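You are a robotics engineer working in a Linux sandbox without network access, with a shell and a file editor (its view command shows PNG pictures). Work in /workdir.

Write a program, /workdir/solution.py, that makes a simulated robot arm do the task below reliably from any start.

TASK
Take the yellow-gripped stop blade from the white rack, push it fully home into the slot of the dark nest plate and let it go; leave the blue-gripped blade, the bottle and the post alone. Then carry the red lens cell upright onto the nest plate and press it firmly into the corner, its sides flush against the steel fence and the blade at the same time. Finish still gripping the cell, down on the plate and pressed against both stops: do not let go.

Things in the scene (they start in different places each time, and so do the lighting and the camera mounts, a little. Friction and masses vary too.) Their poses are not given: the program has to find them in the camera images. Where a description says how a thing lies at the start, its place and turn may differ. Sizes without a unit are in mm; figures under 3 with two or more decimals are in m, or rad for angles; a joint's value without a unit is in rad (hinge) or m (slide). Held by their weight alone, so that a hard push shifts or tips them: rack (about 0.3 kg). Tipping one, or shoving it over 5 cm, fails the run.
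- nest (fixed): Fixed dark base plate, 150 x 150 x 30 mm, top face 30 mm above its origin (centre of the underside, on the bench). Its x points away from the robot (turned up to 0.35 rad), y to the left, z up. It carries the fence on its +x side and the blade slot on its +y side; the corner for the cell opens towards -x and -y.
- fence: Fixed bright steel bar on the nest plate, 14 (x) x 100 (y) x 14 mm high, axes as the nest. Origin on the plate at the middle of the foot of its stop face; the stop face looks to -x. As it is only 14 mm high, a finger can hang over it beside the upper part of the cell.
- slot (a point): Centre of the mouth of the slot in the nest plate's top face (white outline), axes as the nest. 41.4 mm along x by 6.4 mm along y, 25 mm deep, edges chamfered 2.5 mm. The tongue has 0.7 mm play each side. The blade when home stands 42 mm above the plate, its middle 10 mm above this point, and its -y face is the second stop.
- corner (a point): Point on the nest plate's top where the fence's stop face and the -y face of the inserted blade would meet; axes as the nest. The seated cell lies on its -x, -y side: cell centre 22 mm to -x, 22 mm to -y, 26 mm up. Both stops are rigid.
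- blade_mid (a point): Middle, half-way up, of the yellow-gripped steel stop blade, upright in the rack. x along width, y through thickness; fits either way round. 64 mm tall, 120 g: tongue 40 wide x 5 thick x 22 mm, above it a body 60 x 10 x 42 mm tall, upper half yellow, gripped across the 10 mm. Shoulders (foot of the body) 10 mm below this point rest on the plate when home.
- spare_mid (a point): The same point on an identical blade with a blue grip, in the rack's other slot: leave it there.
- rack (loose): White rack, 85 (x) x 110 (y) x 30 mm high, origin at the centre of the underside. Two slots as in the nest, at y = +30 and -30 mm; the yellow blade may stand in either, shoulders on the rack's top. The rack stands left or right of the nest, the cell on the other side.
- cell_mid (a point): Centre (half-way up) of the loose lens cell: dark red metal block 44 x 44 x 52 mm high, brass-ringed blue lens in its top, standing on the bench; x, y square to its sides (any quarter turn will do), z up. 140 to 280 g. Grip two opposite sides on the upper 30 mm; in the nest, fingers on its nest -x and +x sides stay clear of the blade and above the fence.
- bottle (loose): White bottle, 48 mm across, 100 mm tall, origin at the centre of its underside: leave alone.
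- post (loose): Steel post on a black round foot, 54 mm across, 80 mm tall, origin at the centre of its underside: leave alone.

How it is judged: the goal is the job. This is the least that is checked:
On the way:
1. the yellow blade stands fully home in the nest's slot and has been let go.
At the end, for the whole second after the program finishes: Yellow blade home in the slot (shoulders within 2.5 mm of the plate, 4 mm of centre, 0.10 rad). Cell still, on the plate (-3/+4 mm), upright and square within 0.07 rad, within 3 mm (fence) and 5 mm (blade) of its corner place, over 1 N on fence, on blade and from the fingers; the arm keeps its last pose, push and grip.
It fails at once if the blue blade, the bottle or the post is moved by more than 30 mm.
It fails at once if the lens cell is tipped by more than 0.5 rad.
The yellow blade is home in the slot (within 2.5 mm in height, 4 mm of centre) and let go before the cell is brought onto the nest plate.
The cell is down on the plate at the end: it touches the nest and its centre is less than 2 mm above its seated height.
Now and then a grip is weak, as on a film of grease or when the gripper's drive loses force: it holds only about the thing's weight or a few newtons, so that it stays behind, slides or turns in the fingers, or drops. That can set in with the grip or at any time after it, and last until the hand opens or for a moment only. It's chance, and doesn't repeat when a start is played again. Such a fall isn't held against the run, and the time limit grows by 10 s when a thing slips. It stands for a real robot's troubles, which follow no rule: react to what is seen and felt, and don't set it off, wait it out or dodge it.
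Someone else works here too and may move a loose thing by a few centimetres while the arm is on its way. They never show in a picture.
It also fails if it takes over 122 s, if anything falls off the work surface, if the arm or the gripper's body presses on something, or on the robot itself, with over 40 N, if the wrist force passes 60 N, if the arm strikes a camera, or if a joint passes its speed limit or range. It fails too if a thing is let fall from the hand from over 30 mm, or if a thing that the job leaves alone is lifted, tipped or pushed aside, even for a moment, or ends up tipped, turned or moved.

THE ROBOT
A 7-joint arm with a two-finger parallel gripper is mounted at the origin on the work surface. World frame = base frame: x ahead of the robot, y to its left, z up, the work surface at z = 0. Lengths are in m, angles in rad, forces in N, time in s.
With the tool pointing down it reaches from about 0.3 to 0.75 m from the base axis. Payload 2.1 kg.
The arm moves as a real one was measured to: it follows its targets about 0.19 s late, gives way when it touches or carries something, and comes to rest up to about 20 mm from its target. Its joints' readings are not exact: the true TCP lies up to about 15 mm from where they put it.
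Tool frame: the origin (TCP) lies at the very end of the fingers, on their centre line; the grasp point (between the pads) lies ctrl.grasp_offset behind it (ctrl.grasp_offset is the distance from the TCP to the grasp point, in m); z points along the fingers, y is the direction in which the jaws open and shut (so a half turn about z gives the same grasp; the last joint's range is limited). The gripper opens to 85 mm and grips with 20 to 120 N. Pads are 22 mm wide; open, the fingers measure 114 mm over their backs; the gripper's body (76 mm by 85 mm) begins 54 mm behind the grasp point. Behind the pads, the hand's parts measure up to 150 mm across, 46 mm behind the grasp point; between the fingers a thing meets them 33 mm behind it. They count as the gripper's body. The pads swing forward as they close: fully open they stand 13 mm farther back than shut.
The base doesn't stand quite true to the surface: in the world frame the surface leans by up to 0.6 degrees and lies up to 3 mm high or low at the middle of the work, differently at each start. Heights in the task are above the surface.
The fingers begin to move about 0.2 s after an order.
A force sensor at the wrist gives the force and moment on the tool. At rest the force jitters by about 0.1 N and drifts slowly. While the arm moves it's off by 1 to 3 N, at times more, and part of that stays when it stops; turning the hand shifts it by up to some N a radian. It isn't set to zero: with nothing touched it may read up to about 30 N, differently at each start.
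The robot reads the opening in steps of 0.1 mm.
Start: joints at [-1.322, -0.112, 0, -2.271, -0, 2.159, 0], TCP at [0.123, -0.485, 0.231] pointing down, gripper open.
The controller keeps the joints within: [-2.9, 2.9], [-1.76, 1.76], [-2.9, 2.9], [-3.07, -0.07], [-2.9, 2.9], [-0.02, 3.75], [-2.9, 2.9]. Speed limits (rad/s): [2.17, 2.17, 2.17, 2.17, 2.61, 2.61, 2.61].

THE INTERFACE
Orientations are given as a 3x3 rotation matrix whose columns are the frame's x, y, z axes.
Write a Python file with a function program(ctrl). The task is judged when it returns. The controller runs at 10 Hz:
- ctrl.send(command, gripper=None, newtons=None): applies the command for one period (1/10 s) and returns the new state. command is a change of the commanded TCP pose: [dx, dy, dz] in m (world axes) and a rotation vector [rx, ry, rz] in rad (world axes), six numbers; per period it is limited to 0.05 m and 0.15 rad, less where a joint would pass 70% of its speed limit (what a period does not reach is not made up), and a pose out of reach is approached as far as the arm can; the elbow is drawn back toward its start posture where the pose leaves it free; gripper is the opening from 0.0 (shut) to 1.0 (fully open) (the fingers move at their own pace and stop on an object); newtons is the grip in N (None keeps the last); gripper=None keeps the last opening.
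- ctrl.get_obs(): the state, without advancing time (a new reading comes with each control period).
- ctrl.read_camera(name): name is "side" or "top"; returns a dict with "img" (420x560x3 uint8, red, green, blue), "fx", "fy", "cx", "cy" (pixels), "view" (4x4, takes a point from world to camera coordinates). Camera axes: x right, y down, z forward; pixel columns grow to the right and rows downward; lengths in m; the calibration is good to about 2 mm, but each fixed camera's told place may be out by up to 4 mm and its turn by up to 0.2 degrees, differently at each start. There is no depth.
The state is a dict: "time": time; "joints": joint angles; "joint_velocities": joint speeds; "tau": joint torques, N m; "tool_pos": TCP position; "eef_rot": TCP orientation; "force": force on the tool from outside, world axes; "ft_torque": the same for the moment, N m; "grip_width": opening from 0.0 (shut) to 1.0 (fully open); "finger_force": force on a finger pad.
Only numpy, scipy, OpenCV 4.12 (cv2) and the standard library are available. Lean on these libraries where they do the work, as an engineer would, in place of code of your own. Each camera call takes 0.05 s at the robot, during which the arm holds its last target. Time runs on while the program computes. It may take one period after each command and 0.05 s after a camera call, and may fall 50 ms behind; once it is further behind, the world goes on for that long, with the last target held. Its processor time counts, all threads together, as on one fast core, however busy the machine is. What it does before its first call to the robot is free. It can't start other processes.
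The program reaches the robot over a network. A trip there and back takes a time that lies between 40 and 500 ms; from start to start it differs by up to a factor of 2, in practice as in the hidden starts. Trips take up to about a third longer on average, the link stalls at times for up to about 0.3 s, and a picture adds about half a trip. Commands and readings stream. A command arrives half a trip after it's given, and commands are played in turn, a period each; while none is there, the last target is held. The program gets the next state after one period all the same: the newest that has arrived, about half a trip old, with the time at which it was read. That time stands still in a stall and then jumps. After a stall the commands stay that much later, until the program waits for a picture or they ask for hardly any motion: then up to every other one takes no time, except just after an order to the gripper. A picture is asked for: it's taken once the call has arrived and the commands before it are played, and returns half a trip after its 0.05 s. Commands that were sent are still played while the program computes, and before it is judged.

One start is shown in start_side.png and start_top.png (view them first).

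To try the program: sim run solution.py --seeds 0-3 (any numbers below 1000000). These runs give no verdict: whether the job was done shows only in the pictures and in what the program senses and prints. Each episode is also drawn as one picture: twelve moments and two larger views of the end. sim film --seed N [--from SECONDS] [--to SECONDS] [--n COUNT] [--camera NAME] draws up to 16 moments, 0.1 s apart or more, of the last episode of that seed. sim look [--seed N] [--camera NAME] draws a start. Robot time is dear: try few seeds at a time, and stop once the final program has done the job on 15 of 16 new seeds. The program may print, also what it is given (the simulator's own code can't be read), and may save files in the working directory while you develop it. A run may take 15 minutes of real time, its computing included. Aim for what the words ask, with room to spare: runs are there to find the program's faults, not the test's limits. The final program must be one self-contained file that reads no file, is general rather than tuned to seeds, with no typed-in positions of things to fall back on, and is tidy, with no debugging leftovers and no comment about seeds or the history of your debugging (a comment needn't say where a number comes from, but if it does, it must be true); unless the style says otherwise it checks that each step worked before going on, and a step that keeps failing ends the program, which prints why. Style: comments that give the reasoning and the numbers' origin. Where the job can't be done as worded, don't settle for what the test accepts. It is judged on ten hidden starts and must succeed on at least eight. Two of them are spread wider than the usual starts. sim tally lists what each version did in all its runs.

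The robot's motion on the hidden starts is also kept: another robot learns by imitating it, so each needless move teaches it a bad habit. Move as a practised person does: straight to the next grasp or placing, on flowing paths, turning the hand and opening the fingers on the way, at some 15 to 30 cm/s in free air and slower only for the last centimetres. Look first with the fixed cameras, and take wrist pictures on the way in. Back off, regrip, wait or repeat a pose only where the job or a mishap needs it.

View /workdir/start_side.png

View /workdir/start_top.png

```bash
cd /workdir; ls -la; sim --help; sim run --help; sim look --help; sim film --help; nproc; python3 -V
```

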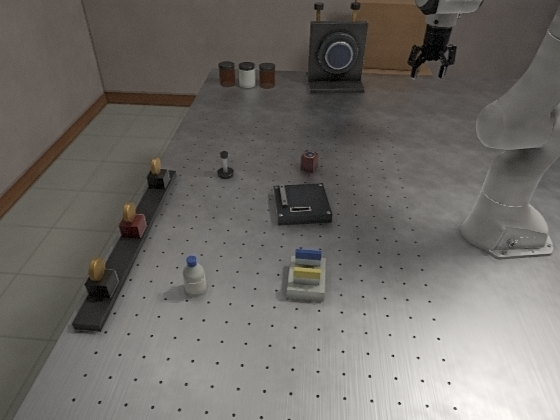

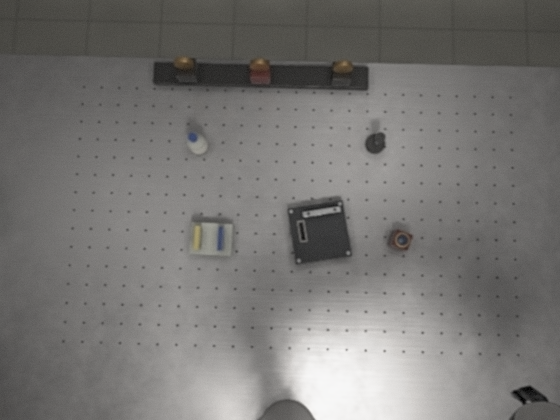

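```text
total 572
drwxr-xr-x  3 agent agent   4096 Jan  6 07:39 .
drwxr-xr-x 23 root  root    4096 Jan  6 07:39 ..
drwxr-xr-x  2 agent agent   4096 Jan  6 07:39 pics
-rw-r--r--  1 agent agent 287203 Jan  1  1970 start_side.png
-rw-r--r--  1 agent agent 281552 Jan  1  1970 start_top.png
usage: sim [-h] {run,look,film,tally} ...

positional arguments:
  {run,look,film,tally}

options:
  -h, --help            show this help message and exit
usage: sim run [-h] [--seeds SEEDS] [--film] program

positional arguments:
  program

options:
  -h, --help     show this help message and exit
  --seeds SEEDS
  --film
usage: sim look [-h] [--seed SEED] [--camera CAMERA]

options:
  -h, --help       show this help message and exit
  --seed SEED
  --camera CAMERA
usage: sim film [-h] [--seed SEED] [--from START] [--to STOP] [--n N]
                [--camera CAMERA]

options:
  -h, --help       show this help message and exit
  --seed SEED
  --from START
  --to STOP
  --n N
  --camera CAMERA
4
Python 3.13.15
```

```bash
cd /workdir; sim look --seed 1; sim look --seed 2 --camera top; ls -la pics; sim tally; python3 -c "import scipy,numpy,cv2;print(scipy.__version__,numpy.__version__,cv2.__version__)"; pip list 2>/dev/null
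```

```text
picture: /workdir/pics/look_1.png
picture: /workdir/pics/look_2.png
total 560
drwxr-xr-x 2 agent agent   4096 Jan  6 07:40 .
drwxr-xr-x 3 agent agent   4096 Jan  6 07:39 ..
-rw-r--r-- 1 agent agent 276924 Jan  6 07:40 look_1.png
-rw-r--r-- 1 agent agent 284331 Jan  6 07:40 look_2.png
no runs yet
1.16.1 2.3.5 4.12.0
```

```bash
cd /workdir; mkdir -p dev data; cat > dev/cap.py <<'E'
import numpy as np, pickle, os, time
def program(ctrl):
    o=ctrl.get_obs()
    d={'obs':o,'go':ctrl.grasp_offset}
    ts=[]
    for k in range(2):
        for n in('top','side'):
            d[n+str(k)]=ctrl.read_camera(n); ts.append(ctrl.get_obs()['time'])
    i=len([f for f in os.listdir('/workdir/data') if f.startswith('cap')])
    key='%08x'%(hash(d['top0']['view'].tobytes())&0xffffffff)
    pickle.dump(d,open('/workdir/data/cap_%s.pkl'%key,'wb'))
    print(key,ts,ctrl.grasp_offset,[a for a in dir(ctrl) if not a.startswith('_')])
    print(o)
    for n in('top0','side0'):print({k:v for k,v in d[n].items() if k!='img'})
E
time sim run dev/cap.py --seeds 0-3; ls data pics
```

```text
seed 0: ran (3.08 s)
  peaks (forces smoothed over 0.04 s; joint_speed as a share of its limit): {'wrist_N': 0.08, 'joint_speed': 0.0}
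  printed:
    6b676cb5 [0.2667, 0.7667, 1.225, 1.65] 0.0187 ['IKError', 'get_obs', 'grasp_offset', 'read_camera', 'send']
    {'time': 0.0, 'joints': array([-1.32200263e+00, -1.03041176e-01,  5.21635959e-06, -2.27011822e+00,
           -8.88012484e-07,  2.15911291e+00,  5.05939962e-06]), 'joint_velocities': array([-7.32085679e-04, -3.08414094e-04, -2.05233339e-04,  1.44790934e-05,
            7.13543414e-04,  1.51724213e-03, -1.80661172e-04]), 'tau': array([ -0.03882331, -27.44514114,  -0.14579457,  23.12707475,
             0.58013298,   2.67257394,  -0.04184436]), 'tool_pos': array([ 0.1229685 , -0.48400904,  0.22733835]), 'eef_rot': array([[ 2.46227764e-01, -9.69210007e-01, -1.96230468e-03],
           [-9.69179272e-01, -2.46235584e-01,  7.71851791e-03],
           [-7.96405403e-03,  1.31161065e-06, -9.99968286e-01]]), 'force': array([  3.26985759,   6.1612316 , -10.31218859]), 'ft_torque': array([ 0.2002562 , -0.00910758,  0.05542718]), 'finger_force': 0.0, 'grip_width': 0.9998360655737705}
    {'fx': 441.92359708344264, 'fy': 441.92359708344264, 'cx': 280.9820752428594, 'cy': 206.42047788070602, 'view': array([[-0.00590684, -0.9999765 , -0.00347922,  0.01985016],
           [-0.99108121,  0.00631743, -0.13310945,  0.58419887],
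           [ 0.1331283 ,  0.00266194, -0.99109524,  1.12100461],
           [ 0.        ,  0.        ,  0.        ,  1.        ]])}
    {'fx': 435.6648244528111, 'fy': 435.6648244528111, 'cx': 273.78370883384474, 'cy': 209.4059599468551, 'view': array([[-0.99135762, -0.13037664,  0.01456012,  0.58047304],
           [-0.09228214,  0.61416613, -0.7837627 ,  0.08815648],
           [ 0.09324202, -0.77833276, -0.62088971,  1.13910378],
           [ 0.        ,  0.        ,  0.        ,  1.        ]])}
seed 1: ran (3.18 s)
  peaks (forces smoothed over 0.04 s; joint_speed as a share of its limit): {'wrist_N': 0.05, 'joint_speed': 0.0}
  printed:
    cda69bc4 [0.3167, 0.8167, 1.2667, 1.7583] 0.0187 ['IKError', 'get_obs', 'grasp_offset', 'read_camera', 'send']
    {'time': 0.0, 'joints': array([-1.32199937e+00, -1.03050086e-01,  5.95225831e-07, -2.27012367e+00,
            2.73921054e-07,  2.15912247e+00, -1.46383707e-06]), 'joint_velocities': array([-0.00068803, -0.00042112,  0.0010515 ,  0.00104676,  0.00058134,
            0.00061723,  0.00024198]), 'tau': array([  0.21606028, -27.53399625,   0.13128142,  23.09889902,
             0.58632355,   2.66583618,  -0.04277394]), 'tool_pos': array([ 0.12296843, -0.48401039,  0.22734116]), 'eef_rot': array([[ 2.46232195e-01, -9.69208891e-01, -1.95769002e-03],
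           [-9.69178254e-01, -2.46239977e-01,  7.70625329e-03],
           [-7.95103075e-03, -1.77060467e-07, -9.99968390e-01]]), 'force': array([ 0.88340749, -5.96168912, -2.66151181]), 'ft_torque': array([ 0.01628634, -0.01701407,  0.02021073]), 'finger_force': 0.0, 'grip_width': 0.9998360655737705}
    {'fx': 441.92359708344264, 'fy': 441.92359708344264, 'cx': 280.9820752428594, 'cy': 206.42047788070602, 'view': array([[-0.02008178, -0.99979713, -0.00155508,  0.04067625],
           [-0.99079383,  0.02010917, -0.13387755,  0.58212646],
           [ 0.13388166, -0.00114774, -0.99099666,  1.14231081],
           [ 0.        ,  0.        ,  0.        ,  1.        ]])}
    {'fx': 435.6648244528111, 'fy': 435.6648244528111, 'cx': 273.78370883384474, 'cy': 209.4059599468551, 'view': array([[-0.99486903, -0.10072989, -0.00943968,  0.58141974],
           [-0.05548663,  0.62126814, -0.78163107,  0.05615162],
           [ 0.08459818, -0.77709677, -0.62366959,  1.16289238],
           [ 0.        ,  0.        ,  0.        ,  1.        ]])}
seed 2: ran (3.23 s)
  peaks (forces smoothed over 0.04 s; joint_speed as a share of its limit): {'wrist_N': 0.1, 'joint_speed': 0.0}
  printed:
    84ad6d4a [0.3167, 0.775, 1.2333, 1.8] 0.0187 ['IKError', 'get_obs', 'grasp_offset', 'read_camera', 'send']
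    {'time': 0.0, 'joints': array([-1.32199504e+00, -1.03035768e-01,  2.62959628e-06, -2.27011816e+00,
           -3.46617342e-06,  2.15912433e+00,  8.03675659e-07]), 'joint_velocities': array([ 0.00062603,  0.00117467,  0.00083938,  0.00053678,  0.00064625,
           -0.0002152 ,  0.00016264]), 'tau': array([ -0.09891196, -27.42348567,  -0.21707721,  23.13450685,
             0.5817782 ,   2.67500145,  -0.04868602]), 'tool_pos': array([ 0.12297116, -0.48401111,  0.22733665]), 'eef_rot': array([[ 2.46238153e-01, -9.69207367e-01, -1.96266861e-03],
           [-9.69176683e-01, -2.46245975e-01,  7.71215898e-03],
           [-7.95798054e-03,  3.14486430e-06, -9.99968335e-01]]), 'force': array([-0.24558235, -2.19941701, -8.87306262]), 'ft_torque': array([ 0.04217125, -0.13055636,  0.02932742]), 'finger_force': 0.0, 'grip_width': 0.9998360655737705}
    {'fx': 441.92359708344264, 'fy': 441.92359708344264, 'cx': 280.9820752428594, 'cy': 206.42047788070602, 'view': array([[ 0.01478147, -0.99968135,  0.0204621 ,  0.0080798 ],
           [-0.99025188, -0.01747057, -0.13818828,  0.58611429],
           [ 0.13850173, -0.01822001, -0.99019458,  1.14154526],
           [ 0.        ,  0.        ,  0.        ,  1.        ]])}
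    {'fx': 435.6648244528111, 'fy': 435.6648244528111, 'cx': 273.78370883384474, 'cy': 209.4059599468551, 'view': array([[-9.90536632e-01, -1.37245282e-01,  9.55373195e-04,
             5.92681478e-01],
           [-8.73141437e-02,  6.24768811e-01, -7.75912477e-01,
             8.55522880e-02],
           [ 1.05893440e-01, -7.68653150e-01, -6.30839849e-01,
             1.16594048e+00],
           [ 0.00000000e+00,  0.00000000e+00,  0.00000000e+00,
             1.00000000e+00]])}
seed 3: ran (3.38 s)
  peaks (forces smoothed over 0.04 s; joint_speed as a share of its limit): {'wrist_N': 0.09, 'joint_speed': 0.0}
  printed:
    018f1b2b [0.375, 0.8833, 1.4083, 1.925] 0.0187 ['IKError', 'get_obs', 'grasp_offset', 'read_camera', 'send']
    {'time': 0.0, 'joints': array([-1.32199811e+00, -1.03053879e-01, -4.04090480e-07, -2.27012106e+00,
            4.60379295e-06,  2.15912097e+00,  1.86220925e-06]), 'joint_velocities': array([ 2.35852529e-04,  2.93632008e-04,  4.44903500e-05, -4.63718979e-04,
           -3.16344145e-05, -6.07909810e-04, -1.45684160e-04]), 'tau': array([ -0.26890158, -27.56504736,  -0.40616251,  23.07280861,
             0.57775212,   2.66598594,  -0.04006565]), 'tool_pos': array([ 0.12296962, -0.48401122,  0.2273441 ]), 'eef_rot': array([[ 2.46226912e-01, -9.69210243e-01, -1.95289503e-03],
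           [-9.69179636e-01, -2.46234656e-01,  7.70241643e-03],
           [-7.94613133e-03, -3.83611380e-06, -9.99968429e-01]]), 'force': array([2.93489231, 0.05218909, 0.39906852]), 'ft_torque': array([-0.0057522 , -0.04274852,  0.01654073]), 'finger_force': 0.0, 'grip_width': 0.9998360655737705}
    {'fx': 441.92359708344264, 'fy': 441.92359708344264, 'cx': 280.9820752428594, 'cy': 206.42047788070602, 'view': array([[ 0.02332679, -0.99966287, -0.01140187,  0.03096667],
           [-0.99282217, -0.02182595, -0.11759151,  0.56530969],
           [ 0.11730301,  0.01406306, -0.99299659,  1.15072108],
           [ 0.        ,  0.        ,  0.        ,  1.        ]])}
    {'fx': 435.6648244528111, 'fy': 435.6648244528111, 'cx': 273.78370883384474, 'cy': 209.4059599468551, 'view': array([[-0.99202453, -0.12602611, -0.00217816,  0.56484517],
           [-0.0734692 ,  0.59218754, -0.80244389,  0.0901313 ],
           [ 0.10241876, -0.79588399, -0.59672361,  1.14883628],
           [ 0.        ,  0.        ,  0.        ,  1.        ]])}
4 run
data:
cap_018f1b2b.pkl
cap_6b676cb5.pkl
cap_84ad6d4a.pkl
cap_cda69bc4.pkl

pics:
look_1.png
look_2.png

real	0m4.600s
user	0m0.016s
sys	0m0.012s
```

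```bash
cd /workdir; cat > dev/view.py <<'E'
import pickle,glob,numpy as np,cv2,sys
def proj(c,P):
    q=c['view'][:3,:3]@P+c['view'][:3,3]; return np.array([c['fx']*q[0]/q[2]+c['cx'],c['fy']*q[1]/q[2]+c['cy']])
fs=sorted(glob.glob('data/cap*'))
for n in('top','side'):
    ims=[]
    for f in fs[:4]:
        d=pickle.load(open(f,'rb'));c=d[n+'0']
        print(np.std(c['img'].astype(float)-d[n+'1']['img'])/1.414, -c['view'][:3,:3].T@c['view'][:3,3])
        ims.append(cv2.resize(c['img'][...,::-1],None,fx=1.7,fy=1.7,interpolation=cv2.INTER_CUBIC))
    cv2.imwrite('pics/m_%s.png'%n,np.vstack([np.hstack(ims[:2]),np.hstack(ims[2:])]))
E
python3 dev/view.py
```

View /workdir/pics/m_top.png

View /workdir/pics/m_side.png

```text
1.9814263593231949 [0.42554659 0.02711199 1.20949081]
2.0741301856186096 [0.42986834 0.01317501 1.18885378]
2.0107926385537147 [0.42217535 0.03911594 1.21118072]
1.9302888763795953 [0.42464969 0.03027299 1.21002311]
1.3040908551433164 [0.44929975 0.93215102 0.75909336]
1.3425101040621994 [0.4773793  0.9081392  0.76789982]
1.221405765594421 [0.47107719 0.92409616 0.80133657]
1.3660847885335188 [0.48317357 0.92736105 0.77463889]
```

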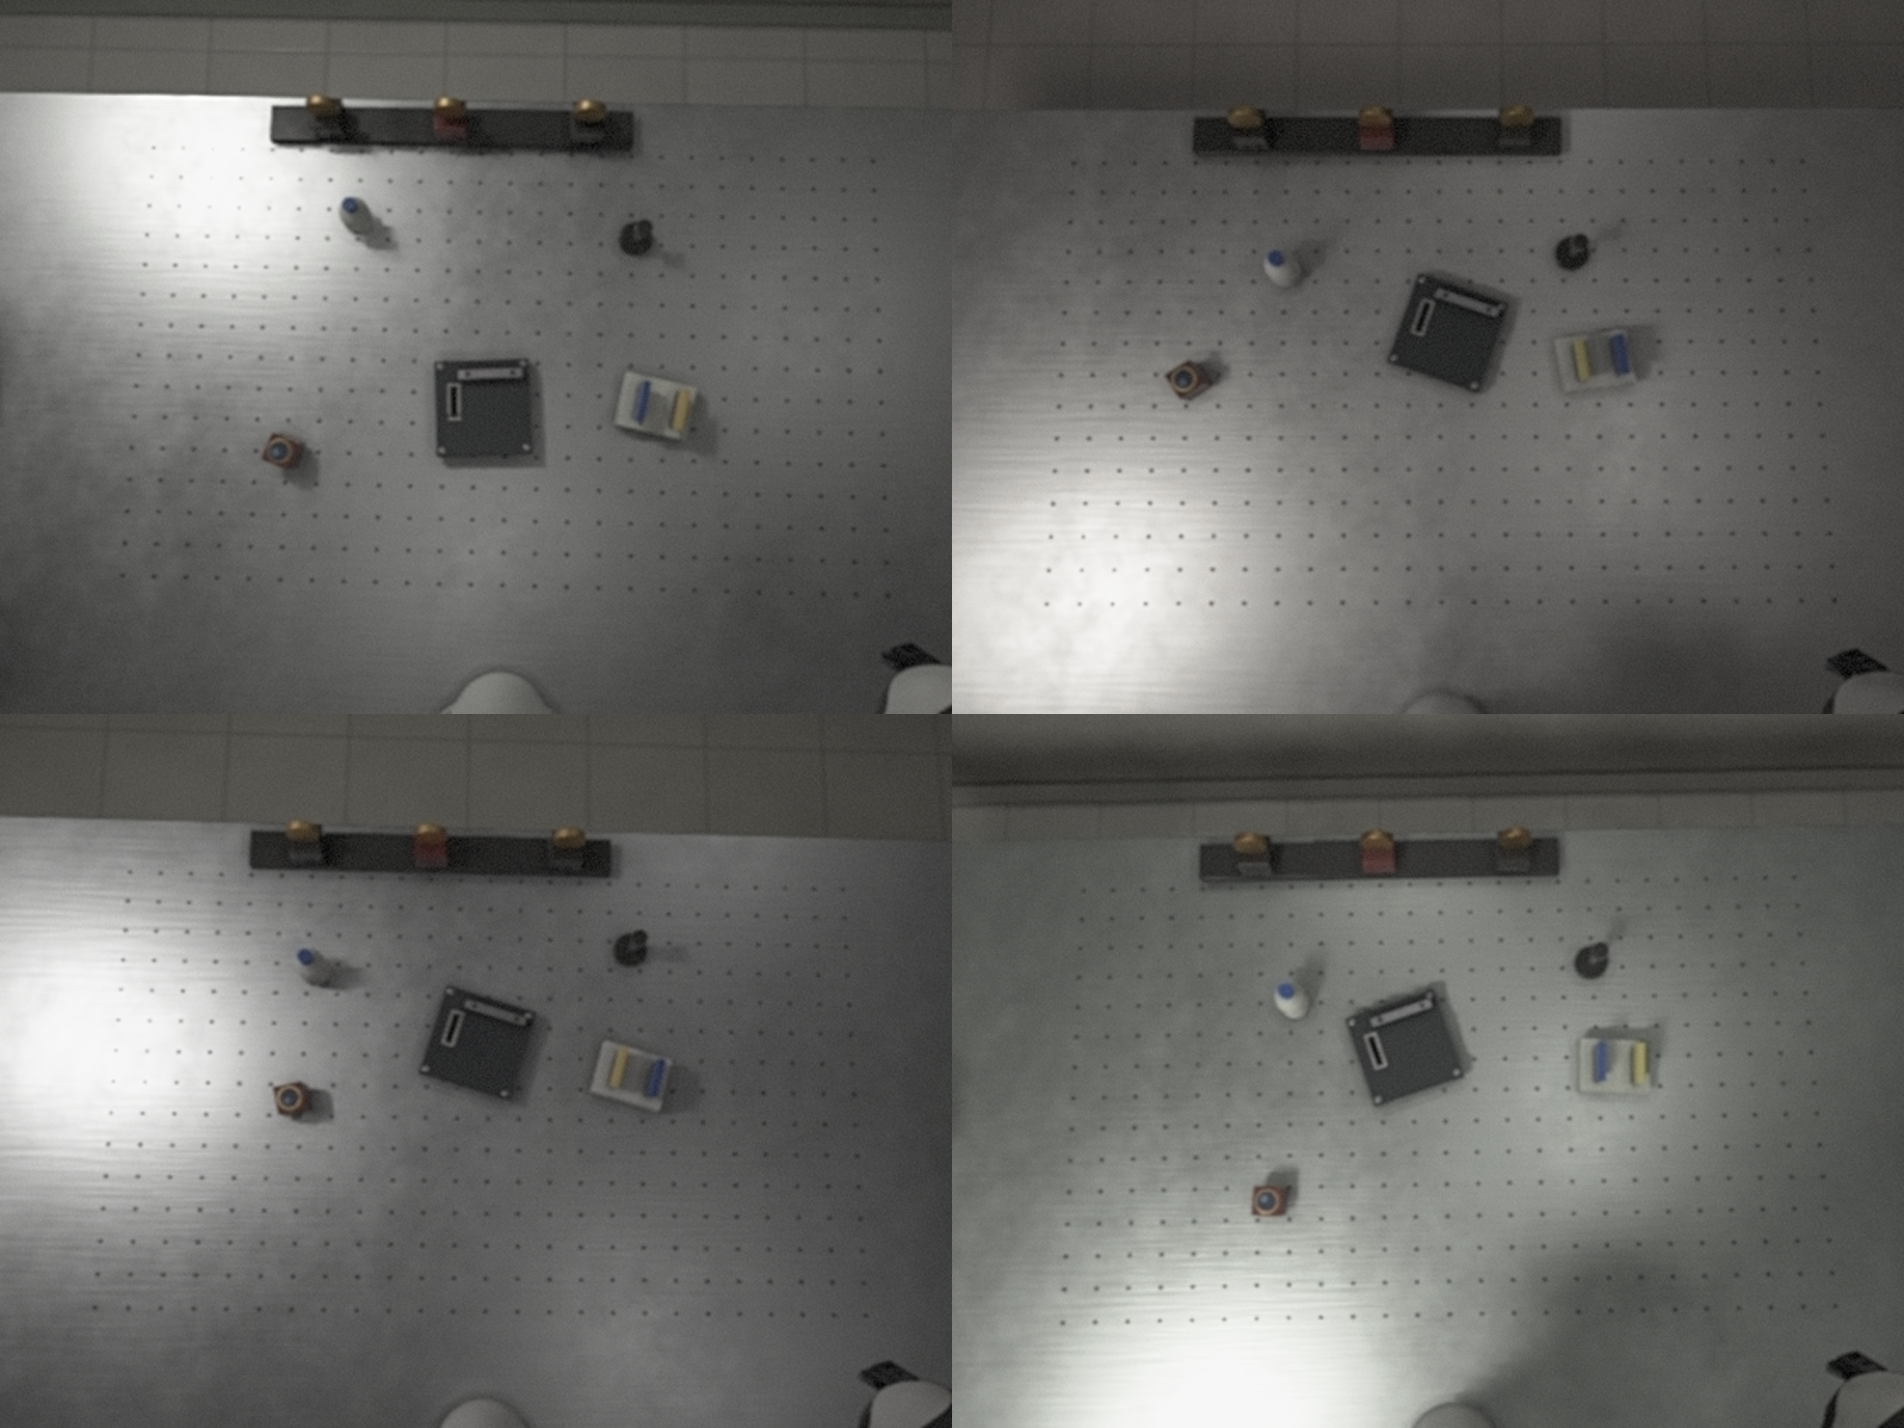

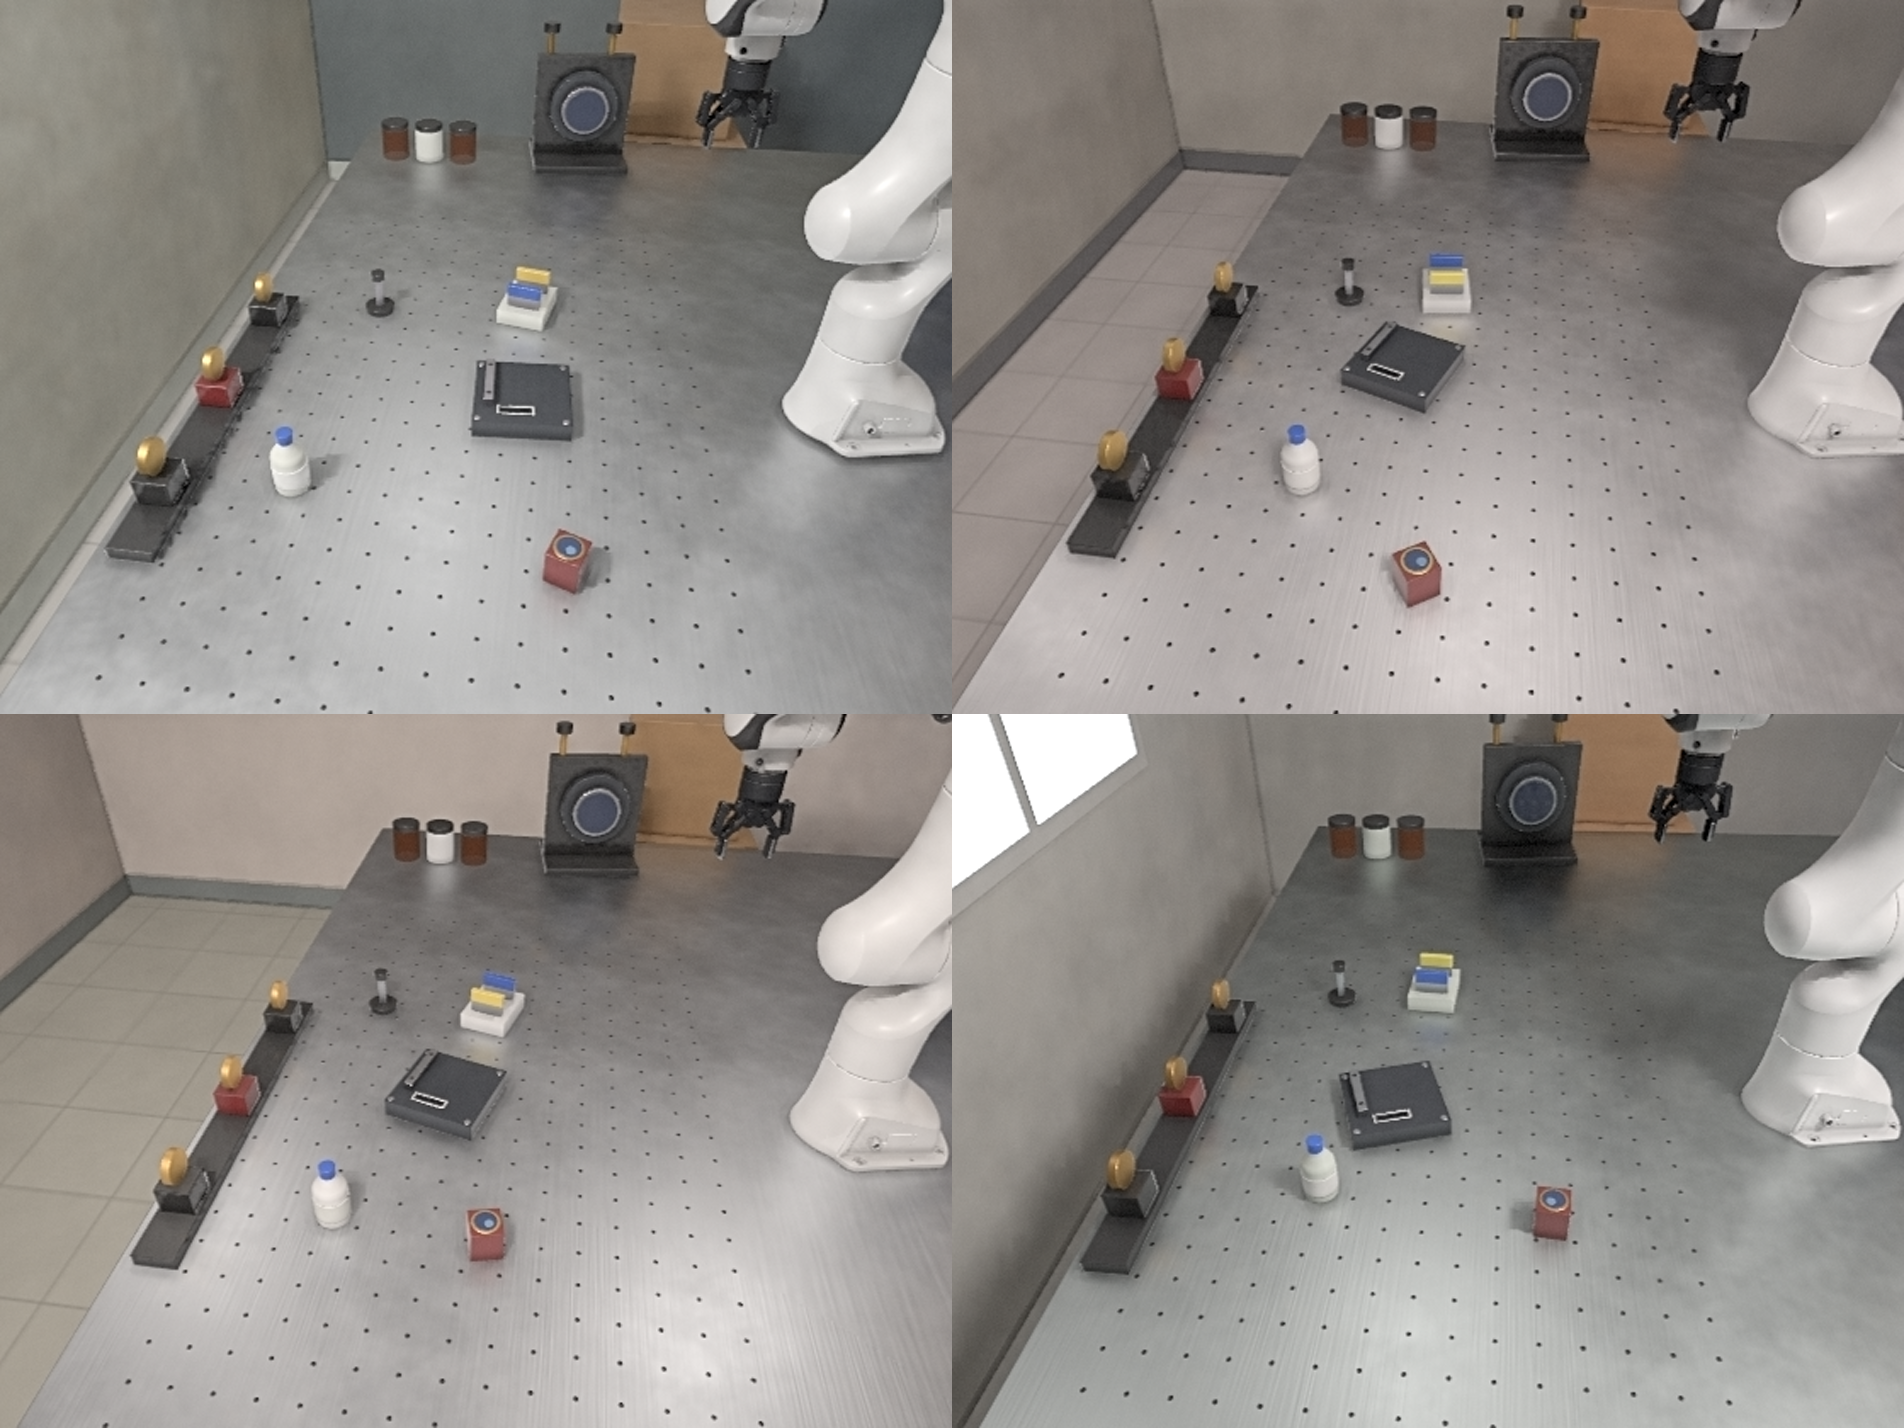

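```bash
cd /workdir; cat > dev/cap.py <<'E'
import numpy as np, pickle, os, zlib
def program(ctrl):
    d={'obs':ctrl.get_obs()}
    for n in('top','side'):
        d[n+'0']=ctrl.read_camera(n)
    key='%08x'%zlib.crc32(d['top0']['view'].tobytes())
    pickle.dump(d,open('/workdir/data/cap_%s.pkl'%key,'wb'))
    print(key,ctrl.get_obs()['time'])
E
sim run dev/cap.py --seeds 4-15 | grep -v -e peaks -e printed | paste - -
cat > dev/z.py <<'E'
import pickle,glob,numpy as np,cv2,sys
d=pickle.load(open('data/cap_018f1b2b.pkl','rb'))
def crop(im,x,y,w,h,s): return cv2.resize(im[y:y+h,x:x+w,::-1],None,fx=s,fy=s,interpolation=cv2.INTER_CUBIC)
t=d['top0']['img'];s=d['side0']['img']
a=np.hstack([crop(t,245,200,80,80,7),crop(t,345,200,80,80,7),crop(t,130,225,80,80,7)])
b=np.hstack([crop(s,268,195,80,80,7),crop(s,270,135,80,80,7),crop(s,295,290,80,80,7)])
cv2.imwrite('pics/z.png',np.vstack([a,b]))
E
python3 dev/z.py
```

View /workdir/pics/z.png

```text
seed 4: ran (2.1 s)	    9baaa51f 0.625
seed 5: ran (2.18 s)	    3e14e632 0.7917
seed 6: ran (2.14 s)	    ef5b3bd2 0.725
seed 7: ran (2.16 s)	    57fd8613 0.7417
seed 8: ran (2.38 s)	    4559bf64 0.95
seed 9: ran (2.19 s)	    11b8fe4e 0.7833
seed 10: ran (2.24 s)	    a223b246 0.8083
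seed 11: ran (1.97 s)	    1ee43b76 0.55
seed 12: ran (2.02 s)	    751edb10 0.5583
seed 13: ran (2.07 s)	    7be7464e 0.6667
seed 14: ran (2.13 s)	    414d1618 0.675
seed 15: ran (2.43 s)	    0a9790bb 0.9417
12 run
```

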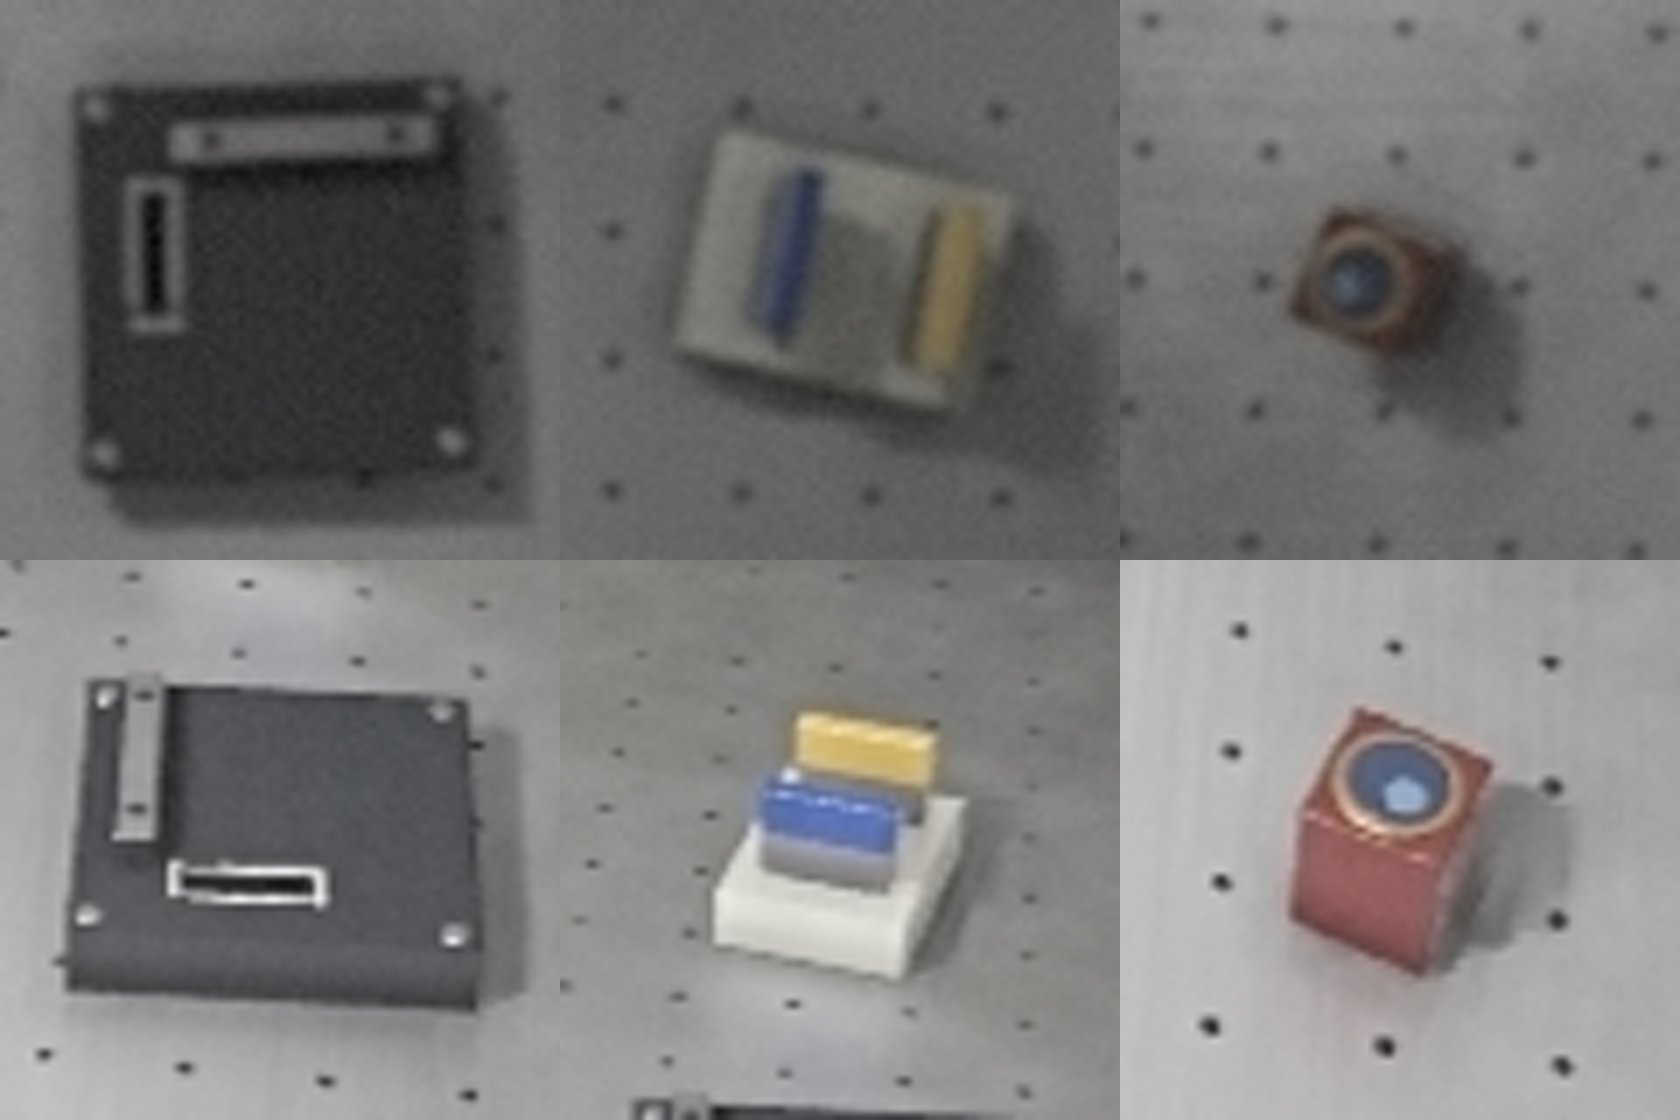

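```bash
cd /workdir; cat > dev/e1.py <<'E'
import numpy as np, pickle, zlib
from scipy.spatial.transform import Rotation as Ro
def program(ctrl):
    o=ctrl.get_obs(); log=[];pics=[]
    S={'p':o['tool_pos'].copy(),'R':o['eef_rot'].copy()}
    def down(y): return Ro.from_euler('z',y).as_matrix()@np.diag([1.,-1,-1])
    def send(p,R,g=None):
        o=ctrl.send(np.r_[p-S['p'],Ro.from_matrix(R@S['R'].T).as_rotvec()],g)
        S['p']=p.copy();S['R']=R.copy();log.append((S['p'],S['R'],g,o))
    def move(p,R,T,g=None,lin=False):
        p0,R0=S['p'],S['R'];w=Ro.from_matrix(R@R0.T).as_rotvec();n=int(T*10)
        for i in range(1,n+1):
            s=i/n
            if not lin:s=s*s*(3-2*s)
            send(p0+(np.array(p)-p0)*s,Ro.from_rotvec(w*s).as_matrix()@R0,g)
    def wait(T):
        for i in range(int(T*10)):send(S['p'],S['R'])
    def pic():
        a=ctrl.read_camera('side');b=ctrl.read_camera('top');pics.append((a,b,ctrl.get_obs(),len(log)))
    pic()
    move([.5,-.25,.14],down(0),2.4,.53);wait(1.5);pic()
    move([.5,0,.14],down(0),1.6,.12);wait(1.5);pic()
    for ax in range(3):
        d=np.eye(3)[ax]*.02;p=S['p']
        move(p+d,S['R'],2,lin=True);wait(.7);move(p,S['R'],2,lin=True);wait(.7)
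    move([.5,.25,.14],down(0),1.6,.53);wait(1);pic()
    move([.45,.25,.14],down(1.2),1.6,1);wait(1);pic()
    move([.5,0,.14],down(1.57),1.6,.52);wait(1);pic()
    move([.45,-.25,.14],down(1.0),1.6,1);wait(1);pic()
    key='%08x'%zlib.crc32(pics[0][1]['view'].tobytes())
    pickle.dump((log,pics),open('/workdir/data/e1_%s.pkl'%key,'wb'));print(key)
E
sim run dev/e1.py --seeds 0-1; python3 -c "import matplotlib"
```

```text
seed 0: ran (41.93 s)
  peaks (forces smoothed over 0.04 s; joint_speed as a share of its limit): {'wrist_N': 1.96, 'joint_speed': 0.41}
  printed:
    14670c23
seed 1: ran (41.78 s)
  peaks (forces smoothed over 0.04 s; joint_speed as a share of its limit): {'wrist_N': 0.94, 'joint_speed': 0.41}
  printed:
    cba10515
seed 0 drawn, picture: /workdir/pics/film_18_0.png
seed 1 drawn, picture: /workdir/pics/film_18_1.png
2 run
Traceback (most recent call last):
  File "<string>", line 1, in <module>
    import matplotlib
ModuleNotFoundError: No module named 'matplotlib'
```

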